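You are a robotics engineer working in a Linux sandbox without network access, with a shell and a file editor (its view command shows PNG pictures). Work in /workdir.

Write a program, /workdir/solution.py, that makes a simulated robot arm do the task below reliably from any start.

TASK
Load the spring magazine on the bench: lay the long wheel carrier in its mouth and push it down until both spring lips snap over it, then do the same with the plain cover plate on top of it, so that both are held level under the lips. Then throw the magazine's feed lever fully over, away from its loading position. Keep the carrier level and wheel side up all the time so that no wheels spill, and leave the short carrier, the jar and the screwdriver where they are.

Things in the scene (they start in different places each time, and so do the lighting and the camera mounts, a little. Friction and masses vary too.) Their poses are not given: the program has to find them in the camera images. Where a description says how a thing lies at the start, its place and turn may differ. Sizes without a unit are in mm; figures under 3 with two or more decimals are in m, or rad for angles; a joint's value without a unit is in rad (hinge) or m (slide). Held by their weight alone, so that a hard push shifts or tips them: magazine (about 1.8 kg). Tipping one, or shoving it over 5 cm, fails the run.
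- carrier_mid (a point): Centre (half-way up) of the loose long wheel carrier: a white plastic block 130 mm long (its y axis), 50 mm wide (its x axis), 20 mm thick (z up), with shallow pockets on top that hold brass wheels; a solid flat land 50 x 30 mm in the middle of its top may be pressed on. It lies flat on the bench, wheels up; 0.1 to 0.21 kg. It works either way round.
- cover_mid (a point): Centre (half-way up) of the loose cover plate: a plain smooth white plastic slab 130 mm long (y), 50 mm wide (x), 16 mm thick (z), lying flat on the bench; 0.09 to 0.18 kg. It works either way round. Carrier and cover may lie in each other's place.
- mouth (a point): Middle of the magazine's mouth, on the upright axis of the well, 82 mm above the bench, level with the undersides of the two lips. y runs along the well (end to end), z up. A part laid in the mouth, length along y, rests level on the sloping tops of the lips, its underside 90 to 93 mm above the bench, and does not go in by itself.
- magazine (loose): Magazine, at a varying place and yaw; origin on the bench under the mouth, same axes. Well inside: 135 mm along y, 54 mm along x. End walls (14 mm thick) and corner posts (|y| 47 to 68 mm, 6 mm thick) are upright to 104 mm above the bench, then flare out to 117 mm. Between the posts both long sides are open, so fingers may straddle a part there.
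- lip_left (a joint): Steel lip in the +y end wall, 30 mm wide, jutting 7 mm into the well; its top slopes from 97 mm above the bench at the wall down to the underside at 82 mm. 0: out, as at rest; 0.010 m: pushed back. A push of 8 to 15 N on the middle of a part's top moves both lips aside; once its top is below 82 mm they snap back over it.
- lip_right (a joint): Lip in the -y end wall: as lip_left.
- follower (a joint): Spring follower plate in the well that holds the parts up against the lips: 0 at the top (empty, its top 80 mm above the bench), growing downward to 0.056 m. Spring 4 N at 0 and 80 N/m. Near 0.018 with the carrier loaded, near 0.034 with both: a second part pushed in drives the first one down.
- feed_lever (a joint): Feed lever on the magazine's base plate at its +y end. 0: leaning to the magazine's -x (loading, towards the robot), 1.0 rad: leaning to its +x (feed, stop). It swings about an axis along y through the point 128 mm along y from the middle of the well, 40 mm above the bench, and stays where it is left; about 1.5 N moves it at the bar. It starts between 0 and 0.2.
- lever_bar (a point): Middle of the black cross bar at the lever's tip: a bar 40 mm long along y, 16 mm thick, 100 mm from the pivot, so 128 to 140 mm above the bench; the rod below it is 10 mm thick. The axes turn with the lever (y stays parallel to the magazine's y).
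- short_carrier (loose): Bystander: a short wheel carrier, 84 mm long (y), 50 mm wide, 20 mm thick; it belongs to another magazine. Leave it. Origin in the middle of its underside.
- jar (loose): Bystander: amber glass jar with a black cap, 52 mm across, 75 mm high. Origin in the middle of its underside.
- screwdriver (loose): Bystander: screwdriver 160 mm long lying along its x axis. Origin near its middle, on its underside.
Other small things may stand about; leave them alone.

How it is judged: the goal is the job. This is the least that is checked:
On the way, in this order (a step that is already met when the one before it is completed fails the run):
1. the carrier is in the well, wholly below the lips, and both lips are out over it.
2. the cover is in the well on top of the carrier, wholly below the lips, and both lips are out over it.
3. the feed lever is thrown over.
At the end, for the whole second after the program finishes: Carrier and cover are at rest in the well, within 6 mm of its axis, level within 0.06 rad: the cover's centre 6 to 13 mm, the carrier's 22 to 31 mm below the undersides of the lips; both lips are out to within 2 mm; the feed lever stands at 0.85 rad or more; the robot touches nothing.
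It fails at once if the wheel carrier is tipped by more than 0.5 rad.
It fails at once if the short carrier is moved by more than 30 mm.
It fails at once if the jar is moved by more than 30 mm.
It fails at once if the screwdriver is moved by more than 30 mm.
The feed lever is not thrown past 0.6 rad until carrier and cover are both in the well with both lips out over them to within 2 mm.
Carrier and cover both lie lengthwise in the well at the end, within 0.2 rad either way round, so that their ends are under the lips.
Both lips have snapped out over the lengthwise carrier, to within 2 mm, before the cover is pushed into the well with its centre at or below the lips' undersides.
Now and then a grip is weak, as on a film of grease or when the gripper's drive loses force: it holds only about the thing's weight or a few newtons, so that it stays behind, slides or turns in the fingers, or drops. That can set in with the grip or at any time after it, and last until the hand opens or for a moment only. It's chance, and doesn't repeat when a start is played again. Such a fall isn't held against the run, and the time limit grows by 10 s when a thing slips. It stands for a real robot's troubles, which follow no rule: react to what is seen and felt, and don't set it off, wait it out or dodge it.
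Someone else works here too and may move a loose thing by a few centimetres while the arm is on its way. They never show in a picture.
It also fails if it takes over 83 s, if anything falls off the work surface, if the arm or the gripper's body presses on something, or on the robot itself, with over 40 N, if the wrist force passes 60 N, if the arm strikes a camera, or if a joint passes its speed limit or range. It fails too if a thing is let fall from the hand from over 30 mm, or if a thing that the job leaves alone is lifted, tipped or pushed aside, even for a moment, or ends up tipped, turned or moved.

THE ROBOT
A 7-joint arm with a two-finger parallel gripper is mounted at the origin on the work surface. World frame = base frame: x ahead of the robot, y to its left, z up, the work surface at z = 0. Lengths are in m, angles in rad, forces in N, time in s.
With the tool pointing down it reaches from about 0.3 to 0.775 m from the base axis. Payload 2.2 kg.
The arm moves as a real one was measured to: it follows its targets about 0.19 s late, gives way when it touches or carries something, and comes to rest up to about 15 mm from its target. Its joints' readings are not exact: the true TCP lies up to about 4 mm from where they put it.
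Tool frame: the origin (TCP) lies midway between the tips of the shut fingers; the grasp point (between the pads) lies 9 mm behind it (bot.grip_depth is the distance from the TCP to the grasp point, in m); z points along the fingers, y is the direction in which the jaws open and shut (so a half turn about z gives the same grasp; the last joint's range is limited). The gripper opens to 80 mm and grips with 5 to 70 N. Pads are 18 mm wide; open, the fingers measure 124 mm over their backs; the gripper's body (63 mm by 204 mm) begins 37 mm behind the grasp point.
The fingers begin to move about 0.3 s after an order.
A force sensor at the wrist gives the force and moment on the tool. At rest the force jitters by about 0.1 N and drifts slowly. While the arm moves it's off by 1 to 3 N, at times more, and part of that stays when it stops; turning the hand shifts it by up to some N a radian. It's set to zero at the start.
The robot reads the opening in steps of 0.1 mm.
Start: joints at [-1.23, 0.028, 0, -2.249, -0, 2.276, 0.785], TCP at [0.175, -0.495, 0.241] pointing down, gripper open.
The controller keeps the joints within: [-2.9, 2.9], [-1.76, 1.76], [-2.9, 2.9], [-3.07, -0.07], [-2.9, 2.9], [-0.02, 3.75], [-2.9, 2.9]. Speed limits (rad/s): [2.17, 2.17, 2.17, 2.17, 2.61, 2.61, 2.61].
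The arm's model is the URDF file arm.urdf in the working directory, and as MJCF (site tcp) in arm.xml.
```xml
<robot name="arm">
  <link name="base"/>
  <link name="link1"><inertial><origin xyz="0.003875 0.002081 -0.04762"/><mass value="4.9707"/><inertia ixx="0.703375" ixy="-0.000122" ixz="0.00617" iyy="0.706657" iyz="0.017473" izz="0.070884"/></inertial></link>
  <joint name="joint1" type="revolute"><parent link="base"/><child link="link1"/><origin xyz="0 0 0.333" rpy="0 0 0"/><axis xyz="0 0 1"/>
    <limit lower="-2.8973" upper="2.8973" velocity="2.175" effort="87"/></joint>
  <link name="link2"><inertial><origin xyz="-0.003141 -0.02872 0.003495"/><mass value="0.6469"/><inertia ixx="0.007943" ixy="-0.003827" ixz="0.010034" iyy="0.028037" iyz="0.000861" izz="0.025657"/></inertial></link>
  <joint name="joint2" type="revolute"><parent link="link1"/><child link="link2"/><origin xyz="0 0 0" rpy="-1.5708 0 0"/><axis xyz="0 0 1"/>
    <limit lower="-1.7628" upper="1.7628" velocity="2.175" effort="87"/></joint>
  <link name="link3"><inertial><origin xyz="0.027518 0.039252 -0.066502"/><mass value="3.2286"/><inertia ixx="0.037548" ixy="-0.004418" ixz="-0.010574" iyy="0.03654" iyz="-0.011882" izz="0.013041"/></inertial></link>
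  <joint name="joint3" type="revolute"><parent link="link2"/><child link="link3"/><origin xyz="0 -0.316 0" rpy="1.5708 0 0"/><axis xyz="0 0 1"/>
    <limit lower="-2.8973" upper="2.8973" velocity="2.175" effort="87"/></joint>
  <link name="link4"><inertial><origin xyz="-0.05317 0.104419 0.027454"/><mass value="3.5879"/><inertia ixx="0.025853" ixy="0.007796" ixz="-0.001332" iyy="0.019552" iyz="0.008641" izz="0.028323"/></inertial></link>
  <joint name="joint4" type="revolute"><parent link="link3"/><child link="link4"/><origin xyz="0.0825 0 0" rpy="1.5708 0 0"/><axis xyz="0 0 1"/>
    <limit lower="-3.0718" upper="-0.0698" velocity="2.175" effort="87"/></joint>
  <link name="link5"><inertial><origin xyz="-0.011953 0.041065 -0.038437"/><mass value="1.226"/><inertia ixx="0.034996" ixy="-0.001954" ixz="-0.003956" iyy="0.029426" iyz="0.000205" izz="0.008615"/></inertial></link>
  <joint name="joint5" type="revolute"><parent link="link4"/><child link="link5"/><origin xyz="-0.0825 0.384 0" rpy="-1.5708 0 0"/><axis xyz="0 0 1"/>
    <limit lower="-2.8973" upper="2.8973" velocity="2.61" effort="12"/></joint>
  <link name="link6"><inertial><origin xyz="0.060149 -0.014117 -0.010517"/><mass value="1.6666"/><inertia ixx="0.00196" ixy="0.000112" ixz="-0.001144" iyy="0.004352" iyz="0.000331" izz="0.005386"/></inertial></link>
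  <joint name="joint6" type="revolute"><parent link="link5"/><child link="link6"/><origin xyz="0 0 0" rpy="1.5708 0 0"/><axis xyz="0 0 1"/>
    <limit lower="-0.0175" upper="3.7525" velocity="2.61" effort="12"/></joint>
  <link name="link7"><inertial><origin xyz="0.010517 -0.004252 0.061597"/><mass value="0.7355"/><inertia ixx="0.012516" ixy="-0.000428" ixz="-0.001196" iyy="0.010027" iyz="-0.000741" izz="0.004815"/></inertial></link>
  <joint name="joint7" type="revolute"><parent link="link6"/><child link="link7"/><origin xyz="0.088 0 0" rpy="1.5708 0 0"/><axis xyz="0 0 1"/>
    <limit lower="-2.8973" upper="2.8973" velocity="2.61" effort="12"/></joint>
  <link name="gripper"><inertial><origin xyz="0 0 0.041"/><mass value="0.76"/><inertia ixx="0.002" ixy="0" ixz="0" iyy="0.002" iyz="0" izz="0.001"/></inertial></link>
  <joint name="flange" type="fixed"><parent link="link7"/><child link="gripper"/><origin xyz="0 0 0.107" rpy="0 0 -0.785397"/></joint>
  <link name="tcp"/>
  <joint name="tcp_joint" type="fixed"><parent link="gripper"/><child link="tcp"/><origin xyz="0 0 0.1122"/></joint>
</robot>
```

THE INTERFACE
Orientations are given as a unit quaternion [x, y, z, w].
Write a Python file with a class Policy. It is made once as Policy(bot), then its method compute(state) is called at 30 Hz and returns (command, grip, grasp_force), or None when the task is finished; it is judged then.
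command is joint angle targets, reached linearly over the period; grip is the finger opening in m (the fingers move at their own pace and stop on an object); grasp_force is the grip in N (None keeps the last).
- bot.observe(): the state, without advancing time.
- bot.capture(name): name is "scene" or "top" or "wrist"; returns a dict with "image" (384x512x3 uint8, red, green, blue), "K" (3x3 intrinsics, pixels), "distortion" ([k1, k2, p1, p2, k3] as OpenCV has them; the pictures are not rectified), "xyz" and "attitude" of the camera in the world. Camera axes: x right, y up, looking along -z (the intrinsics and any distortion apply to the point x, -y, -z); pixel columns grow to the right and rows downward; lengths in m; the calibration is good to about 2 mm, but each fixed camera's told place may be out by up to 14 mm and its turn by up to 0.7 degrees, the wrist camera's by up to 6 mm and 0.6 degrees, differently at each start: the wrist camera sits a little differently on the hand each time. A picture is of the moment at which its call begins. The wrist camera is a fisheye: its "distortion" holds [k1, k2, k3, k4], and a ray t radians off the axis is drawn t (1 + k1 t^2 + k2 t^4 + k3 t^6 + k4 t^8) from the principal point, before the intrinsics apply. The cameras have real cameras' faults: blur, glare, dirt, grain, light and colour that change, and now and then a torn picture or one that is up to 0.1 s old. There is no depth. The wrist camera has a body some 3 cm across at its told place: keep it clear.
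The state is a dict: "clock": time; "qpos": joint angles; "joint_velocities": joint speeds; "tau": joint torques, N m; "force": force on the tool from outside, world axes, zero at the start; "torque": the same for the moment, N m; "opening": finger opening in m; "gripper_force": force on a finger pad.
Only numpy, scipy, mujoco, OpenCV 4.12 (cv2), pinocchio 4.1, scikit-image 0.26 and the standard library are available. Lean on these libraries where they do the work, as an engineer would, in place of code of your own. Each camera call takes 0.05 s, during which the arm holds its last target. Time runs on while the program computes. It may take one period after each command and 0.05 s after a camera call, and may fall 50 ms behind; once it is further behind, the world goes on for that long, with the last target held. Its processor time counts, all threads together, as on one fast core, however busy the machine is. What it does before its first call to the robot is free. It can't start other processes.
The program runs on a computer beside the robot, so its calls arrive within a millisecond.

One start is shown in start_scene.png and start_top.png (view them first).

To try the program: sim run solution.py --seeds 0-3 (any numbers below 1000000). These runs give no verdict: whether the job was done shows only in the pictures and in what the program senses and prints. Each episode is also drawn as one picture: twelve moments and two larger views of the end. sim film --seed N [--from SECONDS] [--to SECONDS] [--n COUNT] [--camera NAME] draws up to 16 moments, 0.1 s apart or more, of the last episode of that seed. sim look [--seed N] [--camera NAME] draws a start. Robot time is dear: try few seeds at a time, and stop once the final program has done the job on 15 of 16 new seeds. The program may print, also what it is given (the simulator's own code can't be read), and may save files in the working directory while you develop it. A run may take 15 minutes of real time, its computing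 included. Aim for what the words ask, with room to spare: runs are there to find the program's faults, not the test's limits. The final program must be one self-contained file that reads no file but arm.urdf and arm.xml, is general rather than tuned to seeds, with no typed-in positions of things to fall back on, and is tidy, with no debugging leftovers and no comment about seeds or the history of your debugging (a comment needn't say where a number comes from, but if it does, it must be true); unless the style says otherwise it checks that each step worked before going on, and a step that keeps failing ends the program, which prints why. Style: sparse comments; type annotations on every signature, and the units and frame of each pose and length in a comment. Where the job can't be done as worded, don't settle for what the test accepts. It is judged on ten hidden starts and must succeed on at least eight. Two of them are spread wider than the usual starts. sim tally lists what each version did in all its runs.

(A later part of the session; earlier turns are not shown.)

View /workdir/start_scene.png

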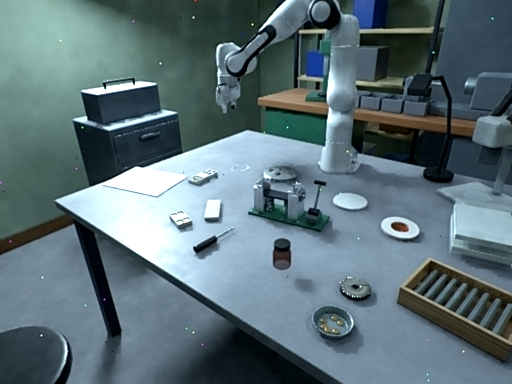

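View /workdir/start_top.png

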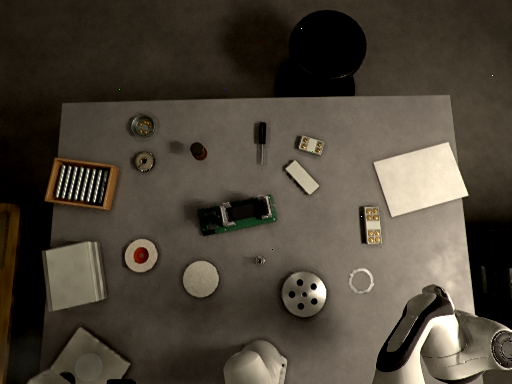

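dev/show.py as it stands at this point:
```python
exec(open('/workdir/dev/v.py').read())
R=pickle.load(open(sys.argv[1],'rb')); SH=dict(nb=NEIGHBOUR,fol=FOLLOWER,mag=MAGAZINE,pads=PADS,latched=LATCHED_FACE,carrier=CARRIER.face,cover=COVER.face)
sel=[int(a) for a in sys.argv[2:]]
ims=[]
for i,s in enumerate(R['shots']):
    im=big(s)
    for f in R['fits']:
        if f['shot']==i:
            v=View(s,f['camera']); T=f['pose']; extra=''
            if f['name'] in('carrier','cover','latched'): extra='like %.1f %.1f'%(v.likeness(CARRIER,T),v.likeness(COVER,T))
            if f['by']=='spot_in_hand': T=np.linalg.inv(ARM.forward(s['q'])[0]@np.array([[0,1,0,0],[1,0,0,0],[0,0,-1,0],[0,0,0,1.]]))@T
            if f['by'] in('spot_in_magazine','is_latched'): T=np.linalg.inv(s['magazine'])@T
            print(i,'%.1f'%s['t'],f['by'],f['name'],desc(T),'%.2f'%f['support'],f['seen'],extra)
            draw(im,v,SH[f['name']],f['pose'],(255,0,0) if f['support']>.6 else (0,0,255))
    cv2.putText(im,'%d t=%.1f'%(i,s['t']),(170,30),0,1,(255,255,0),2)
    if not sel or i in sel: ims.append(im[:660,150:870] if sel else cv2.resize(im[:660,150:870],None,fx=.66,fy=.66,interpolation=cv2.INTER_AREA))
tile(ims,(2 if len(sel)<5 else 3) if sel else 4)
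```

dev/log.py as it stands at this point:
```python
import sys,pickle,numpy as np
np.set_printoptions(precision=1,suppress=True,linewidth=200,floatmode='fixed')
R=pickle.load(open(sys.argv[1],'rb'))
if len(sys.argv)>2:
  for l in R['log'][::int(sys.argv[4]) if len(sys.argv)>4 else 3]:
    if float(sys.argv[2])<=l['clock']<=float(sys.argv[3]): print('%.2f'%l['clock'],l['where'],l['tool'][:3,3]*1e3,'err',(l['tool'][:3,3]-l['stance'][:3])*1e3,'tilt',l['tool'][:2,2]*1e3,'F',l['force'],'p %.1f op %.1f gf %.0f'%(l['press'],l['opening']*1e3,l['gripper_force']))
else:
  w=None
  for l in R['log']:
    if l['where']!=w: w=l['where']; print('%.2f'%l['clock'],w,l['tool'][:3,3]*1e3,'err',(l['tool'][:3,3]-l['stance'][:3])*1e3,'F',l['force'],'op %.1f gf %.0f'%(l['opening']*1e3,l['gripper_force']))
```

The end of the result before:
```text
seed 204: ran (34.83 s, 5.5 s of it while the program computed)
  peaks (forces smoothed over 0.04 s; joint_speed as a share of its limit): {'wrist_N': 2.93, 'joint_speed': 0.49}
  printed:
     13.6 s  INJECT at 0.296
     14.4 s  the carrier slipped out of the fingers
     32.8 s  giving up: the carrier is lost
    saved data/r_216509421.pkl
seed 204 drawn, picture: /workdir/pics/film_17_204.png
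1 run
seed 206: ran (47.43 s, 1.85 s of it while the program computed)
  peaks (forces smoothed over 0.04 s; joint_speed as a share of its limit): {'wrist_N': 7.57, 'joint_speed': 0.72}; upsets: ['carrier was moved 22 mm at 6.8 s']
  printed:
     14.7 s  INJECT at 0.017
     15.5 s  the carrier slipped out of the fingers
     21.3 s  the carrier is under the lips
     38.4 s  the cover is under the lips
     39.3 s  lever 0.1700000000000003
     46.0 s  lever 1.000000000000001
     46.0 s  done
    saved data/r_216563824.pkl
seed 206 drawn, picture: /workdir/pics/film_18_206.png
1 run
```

```bash
cd /workdir; f=data/r_216509421.pkl; python3 dev/show.py $f | cut -c1-90 | tail -30; sim film --seed 204 --from 13.5 --to 15.2 --n 12 --camera scene
```

View /workdir/dev/m.png

```text
10 24.8 spot_part carrier [631.07 538.45  20.  ] yaw 1.449 tilt 0.000 0.32 [36 35 16  9  0
10 24.8 spot_part carrier [ 798.87 -213.57   20.  ] yaw 1.364 tilt 0.000 0.22 [ 5 22  0 14
10 24.8 spot_part carrier [ 724.24 -194.87   20.  ] yaw 1.331 tilt 0.000 0.24 [ 3 21 15  0
10 24.8 spot_part carrier [601.93 541.62  20.  ] yaw 1.477 tilt 0.000 0.29 [40 43  0  4  0
10 24.8 spot_part carrier [ 635.33 -190.96   20.  ] yaw 2.504 tilt 0.000 0.29 [39 39  1  0
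10 24.8 spot_part carrier [ 759.81 -220.59   20.  ] yaw 3.013 tilt 0.000 0.54 [26 32  0  0
11 27.7 spot_part carrier [ 637.57 -185.13   20.  ] yaw 2.500 tilt 0.000 0.36 [43 42 16 16
11 27.7 spot_part carrier [577.84  -4.14  20.  ] yaw 2.466 tilt 0.000 0.20 [29  7 16 15  0
11 27.7 spot_part carrier [ 755.01 -220.06   20.  ] yaw 3.014 tilt 0.000 0.47 [ 0 30  0  1
11 27.7 spot_part carrier [ 549.68 -488.     20.  ] yaw 1.821 tilt 0.000 0.20 [ 2 43  0 16
11 27.7 spot_part carrier [ 751.08 -243.12   20.  ] yaw 2.994 tilt 0.000 0.34 [ 0 28 16  0
11 27.7 spot_part carrier [ 652.12 -165.66   20.  ] yaw 2.500 tilt 0.000 0.23 [37 35  0  0
11 27.7 spot_part carrier [ 619.99 -469.75   20.  ] yaw 1.825 tilt 0.000 0.20 [ 2 43 16  0
11 27.7 spot_part carrier [ 626.82 -199.43   20.  ] yaw 2.498 tilt 0.000 0.27 [38 38  0  0
12 30.2 spot_part carrier [577.96   1.15  20.  ] yaw 2.431 tilt 0.000 0.36 [43 43 16 16  0
12 30.2 spot_part carrier [ 641.78 -180.43   20.  ] yaw 2.503 tilt 0.000 0.36 [43 43 16 16
12 30.2 spot_part carrier [ 759.66 -219.49   20.  ] yaw 3.004 tilt 0.000 0.55 [30 31  0  0
12 30.2 spot_part carrier [ 762.37 -197.57   20.  ] yaw 3.015 tilt 0.000 0.40 [29 30  0 16
12 30.2 spot_part carrier [ 755.99 -241.21   20.  ] yaw 2.995 tilt 0.000 0.38 [25 29 16  0
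12 30.2 spot_part carrier [ 718.5  -233.37   20.  ] yaw 1.470 tilt 0.000 0.24 [18  4 16  2
12 30.2 spot_part carrier [566.82 -11.96  20.  ] yaw 2.436 tilt 0.000 0.28 [38 38  0  0  0
12 30.2 spot_part carrier [ 795.53 -242.71   20.  ] yaw 1.426 tilt 0.000 0.23 [18  0  0 16
13 32.8 spot_part carrier [579.81   1.92  20.  ] yaw 2.429 tilt 0.000 0.36 [43 43 16 16  0
13 32.8 spot_part carrier [632.82 526.29  20.  ] yaw 1.371 tilt 0.000 0.22 [40 11  5  0  1
13 32.8 spot_part carrier [588.27 532.3   20.  ] yaw 1.405 tilt 0.000 0.24 [40 25  1  2  0
13 32.8 spot_part carrier [ 643.27 -179.33   20.  ] yaw 2.498 tilt 0.000 0.36 [43 43 16 15
13 32.8 spot_part carrier [655.63 562.94  20.  ] yaw 3.090 tilt 0.000 0.35 [17 10 16 16  6
13 32.8 spot_part carrier [607.92 534.34  20.  ] yaw 1.338 tilt 0.000 0.19 [29  4  1  5  0
13 32.8 spot_part carrier [679.33 560.36  20.  ] yaw 3.022 tilt 0.000 0.37 [30  5 10 12 11
13 32.8 spot_part carrier [620.49 568.97  20.  ] yaw -0.030 tilt 0.000 0.31 [11 10 13 16  
picture: /workdir/pics/part_0_204.png
```

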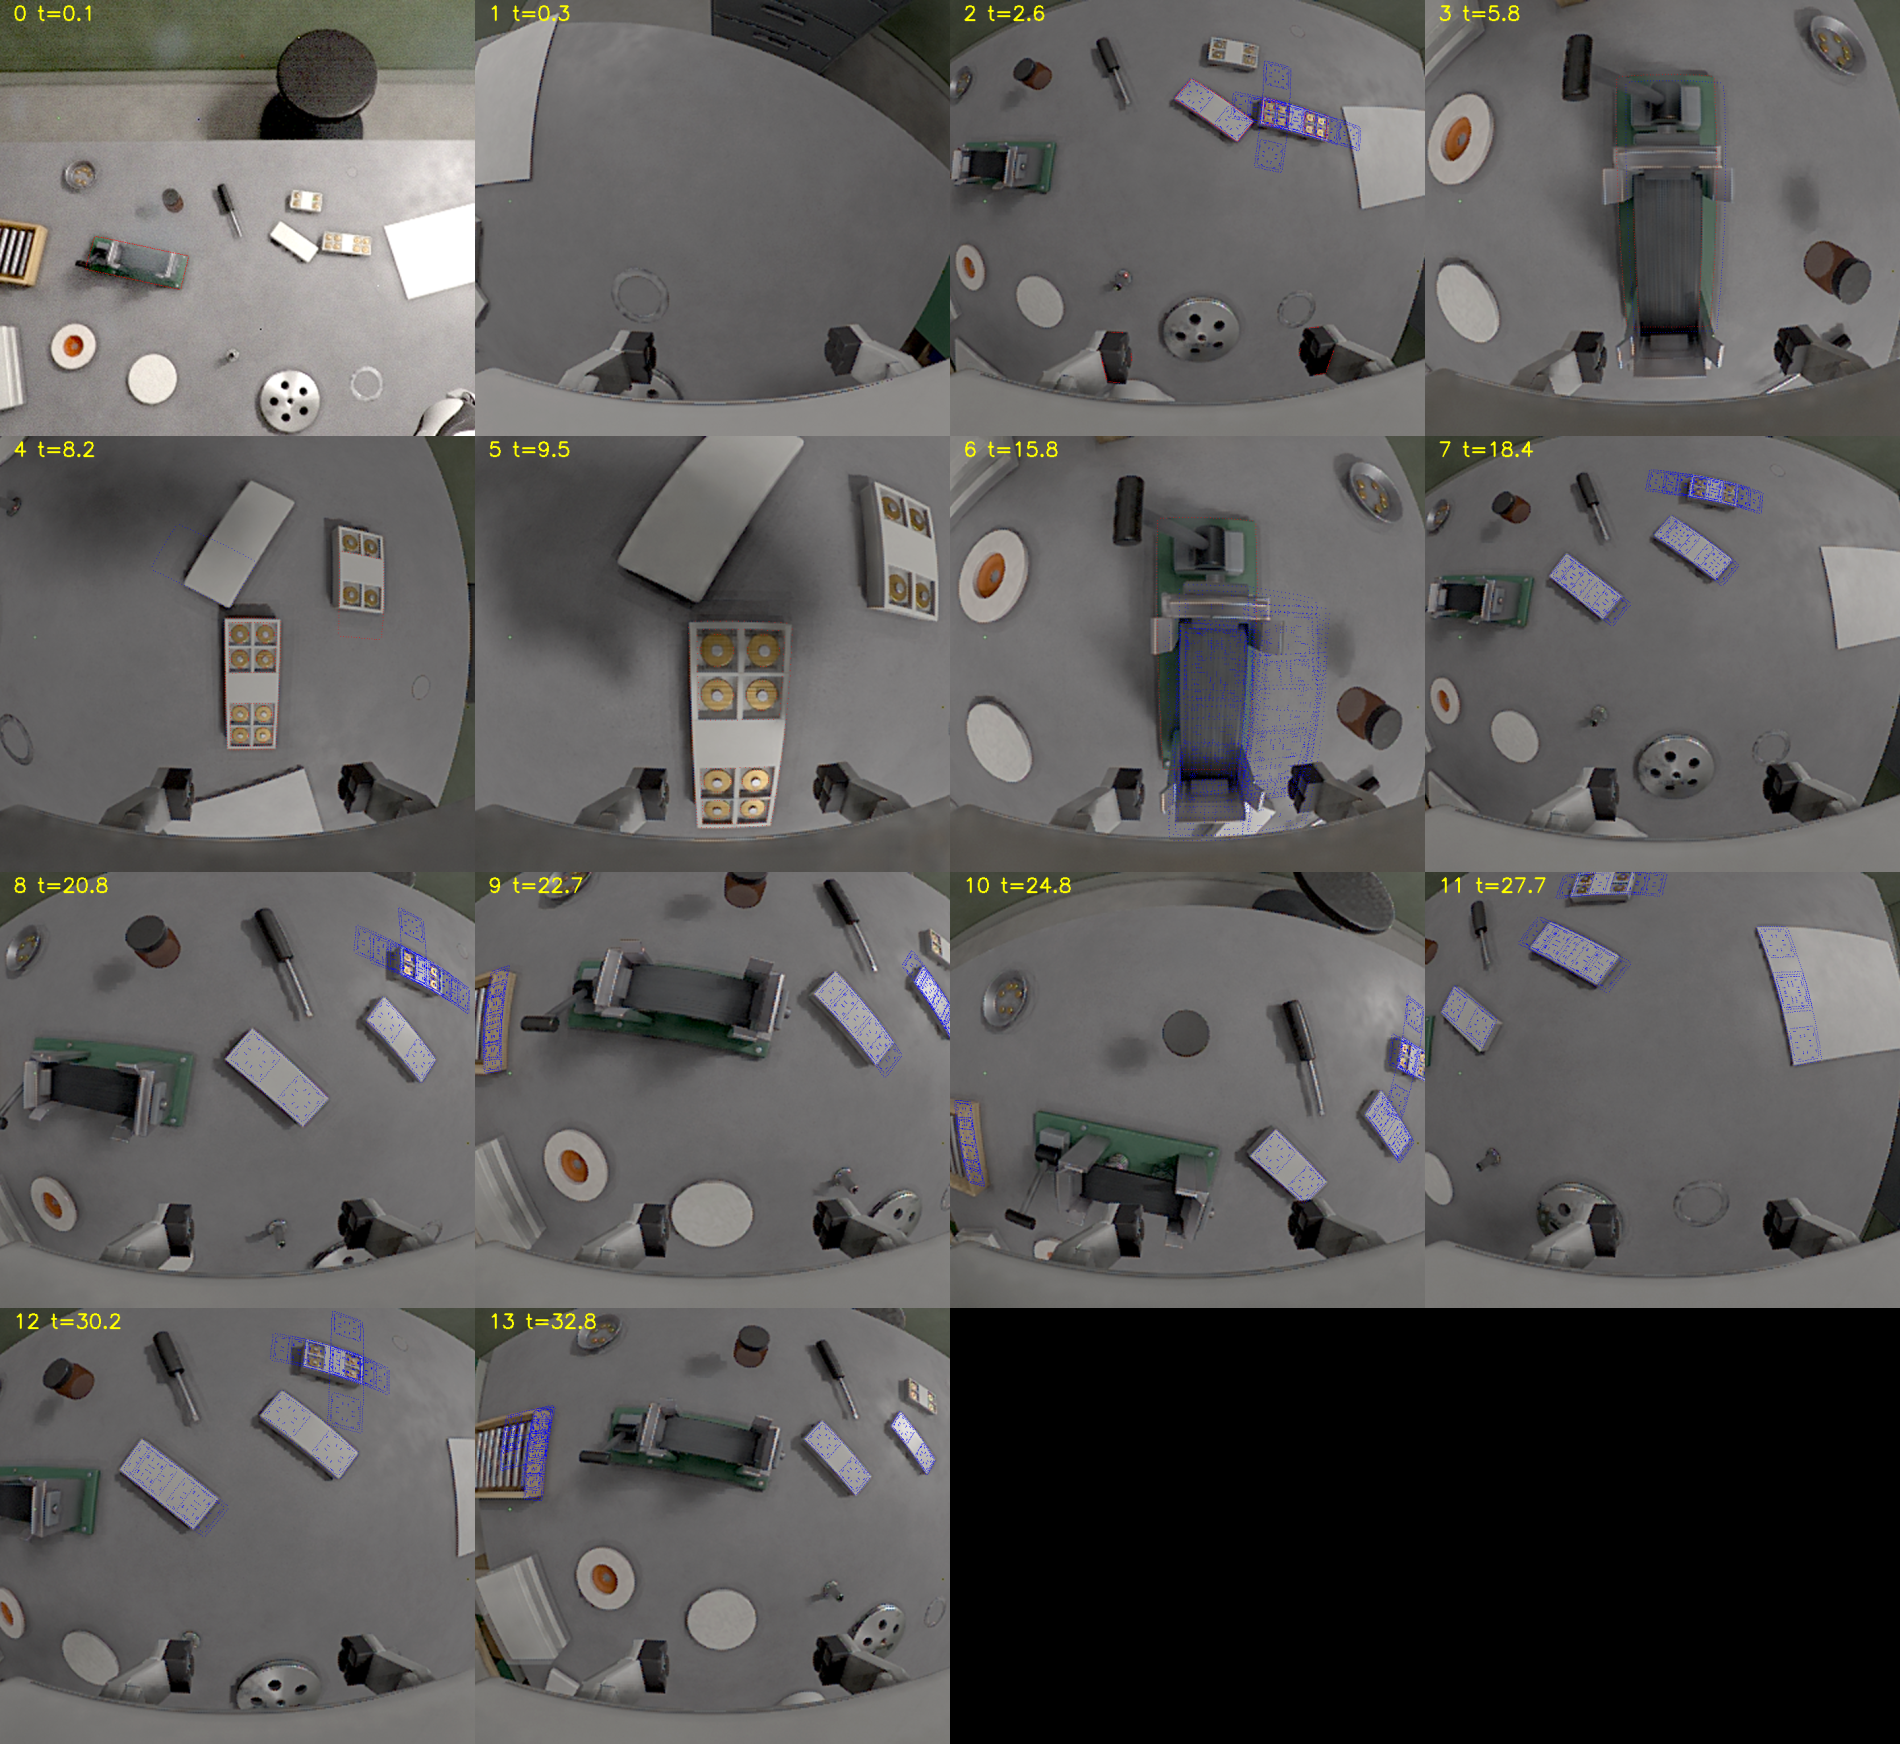

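View /workdir/pics/part_0_204.png

```bash
cd /workdir; python3 dev/log.py data/r_216509421.pkl 13.4 14.7 2| cut -d' ' -f1,3-; python3 dev/log.py data/old/r_216364186.pkl 28.6 29.8 2| cut -d' ' -f1,3-;  python3 dev/log.py data/old/r_215732595.pkl 11.0 12.2 2| cut -d' ' -f1,3-
```

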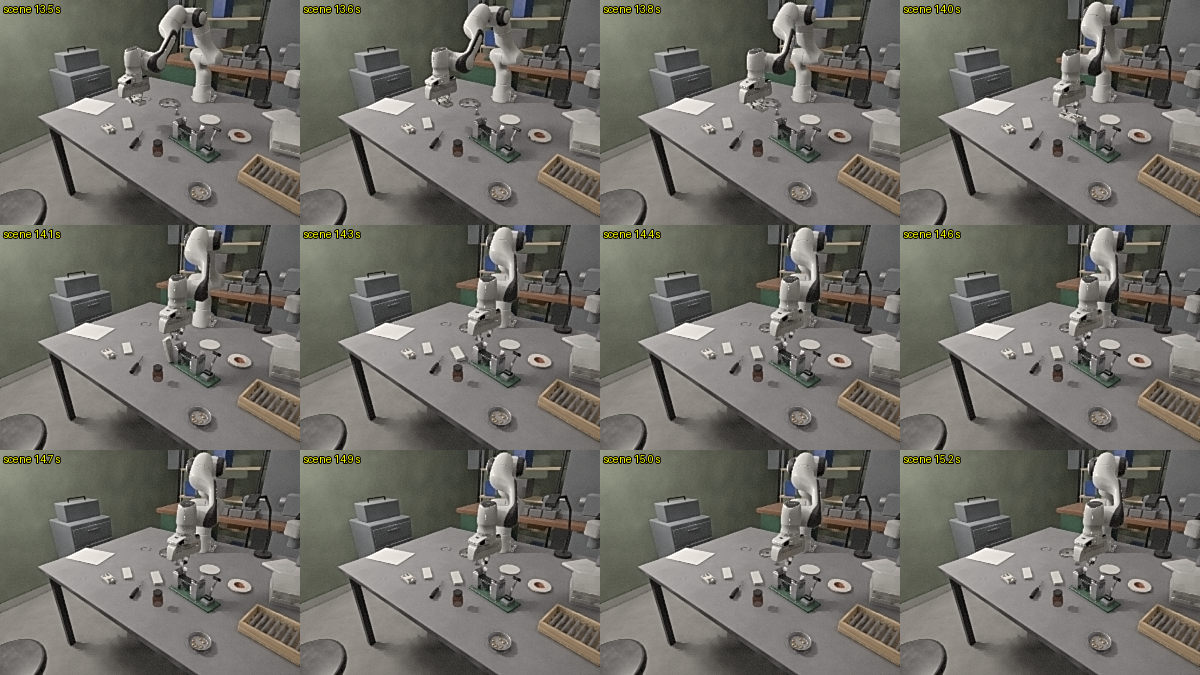

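```text
13.43 [ 621.1 -157.9  165.3] err [  6.9 -54.9   0.3] tilt [1.9 0.3] F [ 0.4  0.4 -2.4] p 0.0 op 49.6 gf 60
13.49 [ 617.9 -127.1  166.2] err [  6.9 -56.5   1.2] tilt [2.0 0.3] F [-0.4 -0.6 -2.3] p 0.0 op 49.6 gf 60
13.56 [614.4 -95.1 166.8] err [  6.5 -57.1   1.8] tilt [1.8 0.4] F [-1.9 -2.8 -0.6] p 0.0 op 49.6 gf 60
13.62 [610.7 -62.6 166.9] err [  6.0 -57.0   1.9] tilt [1.3 0.5] F [-2.2 -1.6 -1.6] p 0.0 op 49.6 gf 60
13.69 [607.0 -30.3 166.7] err [  5.4 -56.2   1.7] tilt [0.6 0.6] F [-0.7  1.3 -2.1] p 0.0 op 49.6 gf 60
13.76 [603.4   1.5 166.2] err [  4.8 -54.7   1.2] tilt [-0.2  0.6] F [-0.2  2.0 -2.3] p 0.0 op 49.6 gf 60
13.82 [600.2  32.3 165.7] err [  4.4 -52.3   0.7] tilt [-0.9  0.5] F [ 1.3  1.4 -2.4] p 0.0 op 49.6 gf 60
13.89 [597.4  61.7 165.4] err [  4.1 -49.1   0.4] tilt [-1.6  0.4] F [ 0.5  0.1 -3.0] p 0.0 op 49.6 gf 60
13.96 [594.8  89.4 165.8] err [  3.8 -45.0   0.8] tilt [-1.0  0.4] F [-2.8  0.9 -1.6] p 0.0 op 53.1 gf 0
14.03 [592.6 114.9 166.8] err [  3.7 -40.2   1.8] tilt [-0.5  0.5] F [-2.2  0.3 -0.9] p 0.0 op 56.8 gf 0
14.09 [590.7 137.8 168.0] err [  3.4 -34.9   3.0] tilt [0.1 0.6] F [-1.3  1.3  0.3] p 0.0 op 57.7 gf 0
14.16 [588.8 157.7 168.8] err [  3.0 -29.3   3.8] tilt [0.5 0.8] F [0.5 1.8 0.0] p 0.0 op 57.9 gf 0
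14.22 [587.2 174.4 168.8] err [  2.4 -23.7   3.8] tilt [0.5 0.8] F [ 0.3  1.5 -0.0] p 0.0 op 54.6 gf 0
14.29 [585.8 187.8 168.2] err [  1.8 -18.5   3.2] tilt [0.3 0.7] F [ 1.2  1.7 -0.0] p 0.0 op 48.7 gf 0
14.36 [584.7 197.8 167.2] err [0.0 0.0 0.0] tilt [0.0 0.4] F [-0.7  1.4  1.2] p 0.0 op 42.3 gf 0
14.43 [584.1 204.8 166.2] err [-0.6  7.0 -1.0] tilt [-0.2  0.0] F [-0.4  0.8  0.8] p 0.0 op 35.7 gf 0
14.49 [583.7 207.4 165.7] err [-1.0  9.6 -1.5] tilt [-0.4 -0.2] F [-1.1  2.1  0.1] p 0.0 op 29.0 gf 0
14.56 [585.0 204.0 166.0] err [ 0.2  6.2 -1.3] tilt [ 0.5 -1.4] F [-0.9  1.0 -0.7] p 0.0 op 22.3 gf 0
14.62 [587.3 197.5 166.5] err [ 2.6 -0.3 -0.8] tilt [ 1.7 -2.7] F [-0.3  0.8  0.4] p 0.0 op 15.6 gf 0
14.69 [589.7 190.9 167.0] err [ 5.0 -7.0 -0.2] tilt [ 2.7 -3.0] F [ 0.4 -0.1 -0.4] p 0.0 op 9.1 gf 0
28.63 [ 609.0 -278.0    4.8] err [0.4 0.3 0.7] tilt [-0.2  1.3] F [ 0.1 -0.0  0.6] p 0.0 op 68.0 gf 0
28.70 [ 608.7 -278.1    4.4] err [0.1 0.1 0.3] tilt [-0.8  1.3] F [ 0.1 -0.2  0.2] p 0.0 op 68.0 gf 0
28.77 [ 608.5 -278.2    4.2] err [-0.0 -0.0  0.1] tilt [-1.2  1.3] F [ 0.0 -0.0  0.2] p 0.0 op 68.0 gf 0
28.83 [ 608.5 -278.3    4.2] err [-0.1 -0.1  0.0] tilt [-1.2  1.2] F [0.1 0.2 0.4] p 0.0 op 68.0 gf 0
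28.90 [ 608.5 -278.3    4.2] err [-0.0 -0.1  0.0] tilt [-1.2  1.2] F [0.0 0.1 0.1] p 0.0 op 64.6 gf 0
28.97 [ 608.5 -278.3    4.2] err [-0.0 -0.1  0.1] tilt [-1.2  1.2] F [-0.1  0.2  0.1] p 0.0 op 58.8 gf 0
29.03 [ 608.5 -278.3    4.2] err [-0.0 -0.1  0.0] tilt [-1.2  1.2] F [0.1 0.3 0.4] p 0.0 op 52.3 gf 0
29.10 [ 608.5 -278.3    4.2] err [-0.0 -0.1 -0.3] tilt [-1.2  1.2] F [-0.1  0.2  0.4] p 0.0 op 49.6 gf 60
29.17 [ 608.5 -278.3    4.2] err [-0.0 -0.1 -2.1] tilt [-1.2  1.2] F [-0.1  0.2  0.5] p 0.0 op 49.6 gf 60
29.23 [ 608.5 -278.3    4.3] err [-0.0 -0.1 -6.5] tilt [-1.1  1.2] F [-0.1 -0.0 -1.4] p 0.0 op 49.6 gf 60
29.30 [ 608.8 -278.4    5.0] err [  0.2  -0.2 -13.4] tilt [-0.3  0.8] F [-0.4  0.0 -2.3] p 0.0 op 49.8 gf 17
29.37 [ 609.6 -278.8    8.2] err [  1.0  -0.6 -20.9] tilt [ 3.2 -0.8] F [-0.8  0.0 -2.2] p 0.0 op 49.8 gf 12
29.43 [ 610.7 -279.3   15.3] err [  2.2  -1.1 -27.4] tilt [ 8.4 -3.2] F [-0.6  0.4 -0.8] p 0.0 op 49.7 gf 11
29.50 [ 611.6 -279.7   26.7] err [ 0.0  0.0 -0.0] tilt [11.4 -4.6] F [ 0.7  1.2 -1.7] p 0.0 op 39.9 gf 0
29.57 [ 612.1 -280.0   42.3] err [ 0.5 -0.2 14.6] tilt [12.0 -4.9] F [ 0.6  0.8 -1.0] p 0.0 op 26.5 gf 0
29.63 [ 612.9 -280.4   55.3] err [ 1.4 -0.6 24.5] tilt [13.6 -5.6] F [ 0.4 -0.7  5.3] p 0.0 op 13.3 gf 0
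29.70 [ 613.1 -280.4   56.7] err [ 1.5 -0.7 19.9] tilt [13.7 -5.7] F [-0.1 -0.2  0.3] p 0.0 op 3.5 gf 0
29.77 [ 611.7 -279.8   53.0] err [ 0.1 -0.1  7.0] tilt [ 8.6 -3.4] F [-1.9 -0.5 -0.8] p 0.0 op 0.9 gf 0
11.06 [ 432.2 -326.8    5.4] err [-0.0 -0.1  0.5] tilt [-1.2  1.2] F [-0.3 -0.0  0.0] p 0.0 op 68.0 gf 0
11.12 [ 432.1 -326.7    5.1] err [-0.2  0.0  0.2] tilt [-1.6  1.5] F [-0.4 -0.2 -0.3] p 0.0 op 68.0 gf 0
11.19 [ 432.0 -326.7    5.0] err [-0.2  0.1  0.1] tilt [-1.7  1.6] F [-0.4 -0.2  0.0] p 0.0 op 66.8 gf 0
11.26 [ 432.0 -326.6    5.0] err [-0.2  0.1  0.1] tilt [-1.7  1.6] F [-0.3 -0.6  0.0] p 0.0 op 61.9 gf 0
11.32 [ 432.0 -326.7    5.0] err [-0.2  0.1  0.1] tilt [-1.7  1.6] F [-0.4 -0.5  0.1] p 0.0 op 55.6 gf 0
11.39 [ 432.1 -326.6    5.0] err [-0.2  0.1  0.1] tilt [-1.7  1.6] F [ 0.2 -0.4 -0.2] p 0.0 op 49.7 gf 40
11.46 [ 432.1 -326.6    5.0] err [-0.2  0.1 -0.9] tilt [-1.7  1.6] F [-0.1 -0.5 -0.1] p 0.0 op 49.7 gf 40
11.53 [ 432.1 -326.6    5.0] err [-0.2  0.1 -3.9] tilt [-1.7  1.6] F [-0.1 -0.5 -0.0] p 0.0 op 49.7 gf 40
11.59 [ 432.1 -326.7    5.3] err [-0.1  0.0 -9.6] tilt [-1.3  1.3] F [-0.2 -0.7 -2.1] p 0.0 op 49.7 gf 40
11.66 [ 432.5 -327.0    7.2] err [  0.3  -0.2 -16.9] tilt [ 0.8 -0.3] F [-0.6  0.0 -2.8] p 0.0 op 49.8 gf 22
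11.72 [ 433.3 -327.5   12.1] err [  1.0  -0.8 -24.1] tilt [ 5.3 -3.7] F [-0.8 -1.1 -2.9] p 0.0 op 49.8 gf 16
11.79 [ 433.8 -327.9   20.9] err [  1.5  -1.2 -30.0] tilt [ 8.0 -5.8] F [-1.5 -1.2 -4.7] p 0.0 op 49.8 gf 16
11.86 [ 434.0 -328.1   33.6] err [  1.8  -1.4 -33.9] tilt [ 8.2 -5.9] F [-0.8 -0.1 -2.9] p 0.0 op 49.7 gf 16
11.93 [ 434.3 -328.3   49.9] err [ 0.0  0.0 -0.0] tilt [ 7.7 -5.6] F [ 0.9 -0.9 -0.5] p 0.0 op 42.4 gf 0
11.99 [ 434.7 -328.6   69.1] err [ 0.4 -0.3 18.1] tilt [ 8.3 -6.0] F [ 0.5  0.1 -0.5] p 0.0 op 29.0 gf 0
12.06 [ 435.9 -329.5   83.9] err [ 1.6 -1.2 29.5] tilt [ 14.9 -11.0] F [ 0.2 -0.3  4.6] p 0.0 op 15.7 gf 0
12.12 [ 436.2 -329.7   85.4] err [ 2.0 -1.4 24.6] tilt [ 16.8 -12.4] F [-0.1 -0.2  1.9] p 0.0 op 4.5 gf 0
12.19 [ 435.0 -328.8   81.4] err [ 0.8 -0.5 11.1] tilt [12.2 -8.9] F [-0.2  0.1  0.1] p 0.0 op 1.1 gf 0
```

```bash
cd /workdir; python3 dev/log.py data/r_216563824.pkl 26.5 33.5 5| cut -d' ' -f1,3-; python3 - <<'E'
import pickle,glob,numpy as np
for f in sorted(glob.glob('data/old/r_*')+glob.glob('data/r_*')):
    L=pickle.load(open(f,'rb'))['log']; g=[round(l['gripper_force']) for l in L if l['where'] in('load/lay/carry','load/pick/carry') and l['opening']>.045]
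    import itertools
    print(f,[(k,len(list(v))) for k,v in itertools.groupby(g)][:14])
E
```

```text
26.65 [ 499.3 -387.5    6.1] err [-0.2 -0.0  0.1] tilt [-0.8  2.3] F [0.2 0.1 0.3] p 0.0 op 66.8 gf 0
26.82 [ 499.3 -387.5    6.1] err [-0.2 -0.0  0.1] tilt [-0.7  2.3] F [0.2 0.1 0.5] p 0.0 op 52.3 gf 0
26.98 [ 499.3 -387.4    6.1] err [-0.2  0.0 -3.9] tilt [-0.7  2.3] F [-0.1 -0.1  0.4] p 0.0 op 49.5 gf 60
27.15 [ 500.7 -388.0   10.3] err [  1.2  -0.6 -20.4] tilt [ 3.8 -1.3] F [ 0.1 -0.0 -3.3] p 0.0 op 49.5 gf 60
27.32 [ 502.6 -389.0   34.6] err [  3.1  -1.6 -33.5] tilt [10.1 -6.2] F [-0.0 -0.8 -3.1] p 0.0 op 49.5 gf 60
27.48 [ 502.3 -388.8   78.7] err [  2.8  -1.3 -32.6] tilt [ 7.7 -4.6] F [ 0.4  0.5 -1.9] p 0.0 op 49.5 gf 60
27.65 [ 501.2 -388.0  122.9] err [  1.7  -0.6 -23.1] tilt [ 6.2 -3.6] F [-0.0 -0.4  0.8] p 0.0 op 49.5 gf 60
27.82 [ 499.4 -386.6  149.4] err [ -0.1   0.8 -13.5] tilt [1.2 0.2] F [-0.7  0.6 -0.3] p 0.0 op 49.5 gf 60
27.98 [ 499.3 -386.5  158.2] err [-0.2  0.9 -6.8] tilt [-1.0  1.9] F [-0.3  0.1 -0.9] p 0.0 op 49.5 gf 60
28.15 [ 500.1 -386.8  160.1] err [ 0.4 -3.6 -4.9] tilt [1.0 0.3] F [ 0.1 -1.2 -1.7] p 0.0 op 49.5 gf 60
28.32 [ 502.4 -379.2  165.3] err [  1.4 -14.7   0.3] tilt [ 4.0 -2.0] F [ 0.3 -1.2 -0.5] p 0.0 op 49.5 gf 60
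28.48 [ 503.5 -354.1  167.5] err [ -0.0 -27.5   2.5] tilt [ 1.5 -0.1] F [ 0.5 -1.1 -2.1] p 0.0 op 49.5 gf 60
28.65 [ 505.5 -311.2  165.3] err [ -1.7 -41.1   0.3] tilt [ 2.0 -0.5] F [ 1.1 -1.7 -2.7] p 0.0 op 49.5 gf 60
28.82 [ 509.2 -250.8  164.6] err [ -2.6 -51.2  -0.4] tilt [ 1.2 -0.0] F [ 0.7 -1.5 -2.3] p 0.0 op 49.5 gf 60
28.98 [ 513.9 -177.4  166.2] err [ -3.0 -55.1   1.2] tilt [ 1.3 -0.0] F [-1.0 -1.8  2.0] p 0.0 op 49.5 gf 60
29.15 [518.0 -99.9 166.6] err [ -3.8 -53.0   1.6] tilt [0.5 0.3] F [1.3 1.7 1.7] p 0.0 op 49.5 gf 60
29.32 [522.3 -27.4 165.8] err [ -3.8 -46.1   0.8] tilt [-1.3  0.4] F [0.6 0.1 0.7] p 0.0 op 49.8 gf 16
29.48 [526.8  33.5 165.7] err [ -2.5 -34.7   0.7] tilt [-2.3  0.2] F [ 2.3  0.5 -0.9] p 0.0 op 49.8 gf 15
29.65 [530.4  77.2 165.4] err [ -0.9 -21.0   0.4] tilt [-2.1  0.1] F [-0.2  0.2 -2.2] p 0.0 op 49.8 gf 15
29.82 [531.9 101.1 165.1] err [-0.2 -9.0  0.1] tilt [-1.5  0.2] F [ 0.4  0.5 -0.4] p 0.0 op 49.8 gf 15
29.98 [532.2 108.6 165.2] err [ 0.0 -2.9  0.2] tilt [-0.4  0.2] F [ 0.2 -0.0 -1.0] p 0.0 op 49.8 gf 15
30.15 [532.1 109.1 165.2] err [-0.1 -2.4  0.2] tilt [-0.4  0.1] F [ 0.3  0.0 -1.1] p 0.0 op 49.8 gf 15
30.47 [531.9 110.1 165.1] err [-0.3 -1.4  6.0] tilt [-0.6  0.1] F [ 0.3  0.0 -0.5] p 0.0 op 49.8 gf 15
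30.63 [531.7 110.5 154.9] err [-0.4 -0.9 15.3] tilt [-2.5 -0.3] F [ 1.0  0.5 -0.2] p 0.0 op 49.8 gf 15
30.80 [531.8 110.7 133.1] err [-0.4 -0.6  6.0] tilt [-3.1 -0.4] F [-0.4 -0.3 -2.1] p 0.0 op 49.8 gf 15
30.97 [532.3 111.0 125.9] err [ 0.2 -0.3 -0.7] tilt [-1.6 -0.0] F [ 0.6 -0.0 -1.0] p 0.0 op 49.8 gf 15
31.13 [532.7 111.5 127.0] err [0.5 0.2 2.0] tilt [0.4 0.4] F [ 0.4  0.4 -0.8] p 0.0 op 49.8 gf 15
31.30 [532.3 111.7 125.1] err [0.2 0.3 4.3] tilt [-1.2 -0.0] F [ 0.6 -0.5 -1.3] p 0.0 op 49.8 gf 15
31.47 [532.5 111.7 121.4] err [0.3 0.3 4.8] tilt [-0.6 -0.3] F [-0.1  0.0 -0.4] p 0.0 op 49.8 gf 15
31.63 [532.6 111.6 116.2] err [0.4 0.3 3.7] tilt [-0.5 -0.6] F [ 0.1 -0.4 -1.0] p 0.0 op 49.8 gf 15
31.80 [532.4 111.6 111.0] err [0.3 0.3 2.7] tilt [-1.2 -0.9] F [-0.1  0.3 -0.9] p 0.0 op 49.8 gf 15
31.97 [532.5 111.6 107.4] err [0.3 0.3 3.2] tilt [-0.7 -0.8] F [ 0.7 -0.7 -1.2] p 0.0 op 49.8 gf 15
32.13 [532.6 111.6 104.0] err [0.4 0.3 4.0] tilt [-0.1 -0.7] F [ 0.3 -0.1 -0.6] p 0.0 op 49.8 gf 15
32.30 [532.4 111.6  99.5] err [0.3 0.3 3.7] tilt [-0.2 -0.8] F [ 0.0  0.7 -0.7] p 0.0 op 49.8 gf 15
32.47 [532.4 111.6  96.5] err [0.3 0.3 4.9] tilt [ 0.4 -0.6] F [-1.2 -0.1  1.6] p 0.0 op 49.8 gf 15
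32.63 [532.8 111.7  95.7] err [ 0.3  0.1 -0.5] tilt [ 2.0 -0.3] F [-0.3  0.1  0.7] p 0.0 op 49.6 gf 60
32.80 [532.8 111.7  95.7] err [ 0.3  0.1 -0.5] tilt [ 2.1 -0.4] F [-0.2 -0.1  0.7] p 0.0 op 49.6 gf 60
32.97 [532.8 111.6  95.7] err [ 0.4 -0.0 -0.5] tilt [ 2.1 -0.6] F [ 0.4 -0.1  0.4] p 0.0 op 62.0 gf 0
33.13 [532.8 111.6  95.8] err [ 0.4 -0.0 -3.2] tilt [ 2.2 -0.6] F [ 0.4 -0.1  0.1] p 0.0 op 67.8 gf 0
33.30 [533.4 111.7 103.7] err [  1.0   0.1 -13.6] tilt [ 3.6 -0.3] F [ 0.8 -0.1 -0.7] p 0.0 op 68.0 gf 0
33.47 [533.8 111.6 129.0] err [  1.5   0.0 -16.0] tilt [ 5.7 -0.1] F [ 0.9  0.1 -0.0] p 0.0 op 68.0 gf 0
data/old/r_215559841.pkl [(40, 6), (35, 1), (32, 1), (31, 164), (40, 149)]
data/old/r_215712582.pkl [(40, 349)]
data/old/r_215717290.pkl [(40, 343)]
data/old/r_215732595.pkl [(40, 8), (22, 1), (17, 1), (16, 6), (40, 309)]
data/old/r_215741073.pkl [(40, 474)]
data/old/r_216087930.pkl [(60, 314)]
data/old/r_216088192.pkl [(60, 69), (20, 1), (13, 1), (11, 2), (60, 227)]
data/old/r_216089644.pkl [(60, 305)]
data/old/r_216091282.pkl [(60, 15), (55, 1), (52, 133), (60, 138)]
data/old/r_216350702.pkl [(60, 320)]
data/old/r_216351477.pkl [(60, 329)]
data/old/r_216364058.pkl [(60, 354)]
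data/old/r_216364186.pkl [(60, 165), (45, 1), (17, 1), (12, 2), (11, 2), (0, 1), (60, 157)]
data/old/r_216407886.pkl [(60, 293)]
data/old/r_216409174.pkl [(60, 312)]
data/r_216509421.pkl [(60, 76), (0, 13)]
data/r_216563824.pkl [(60, 95), (0, 7), (60, 72), (34, 1), (18, 1), (16, 1), (15, 90)]
```

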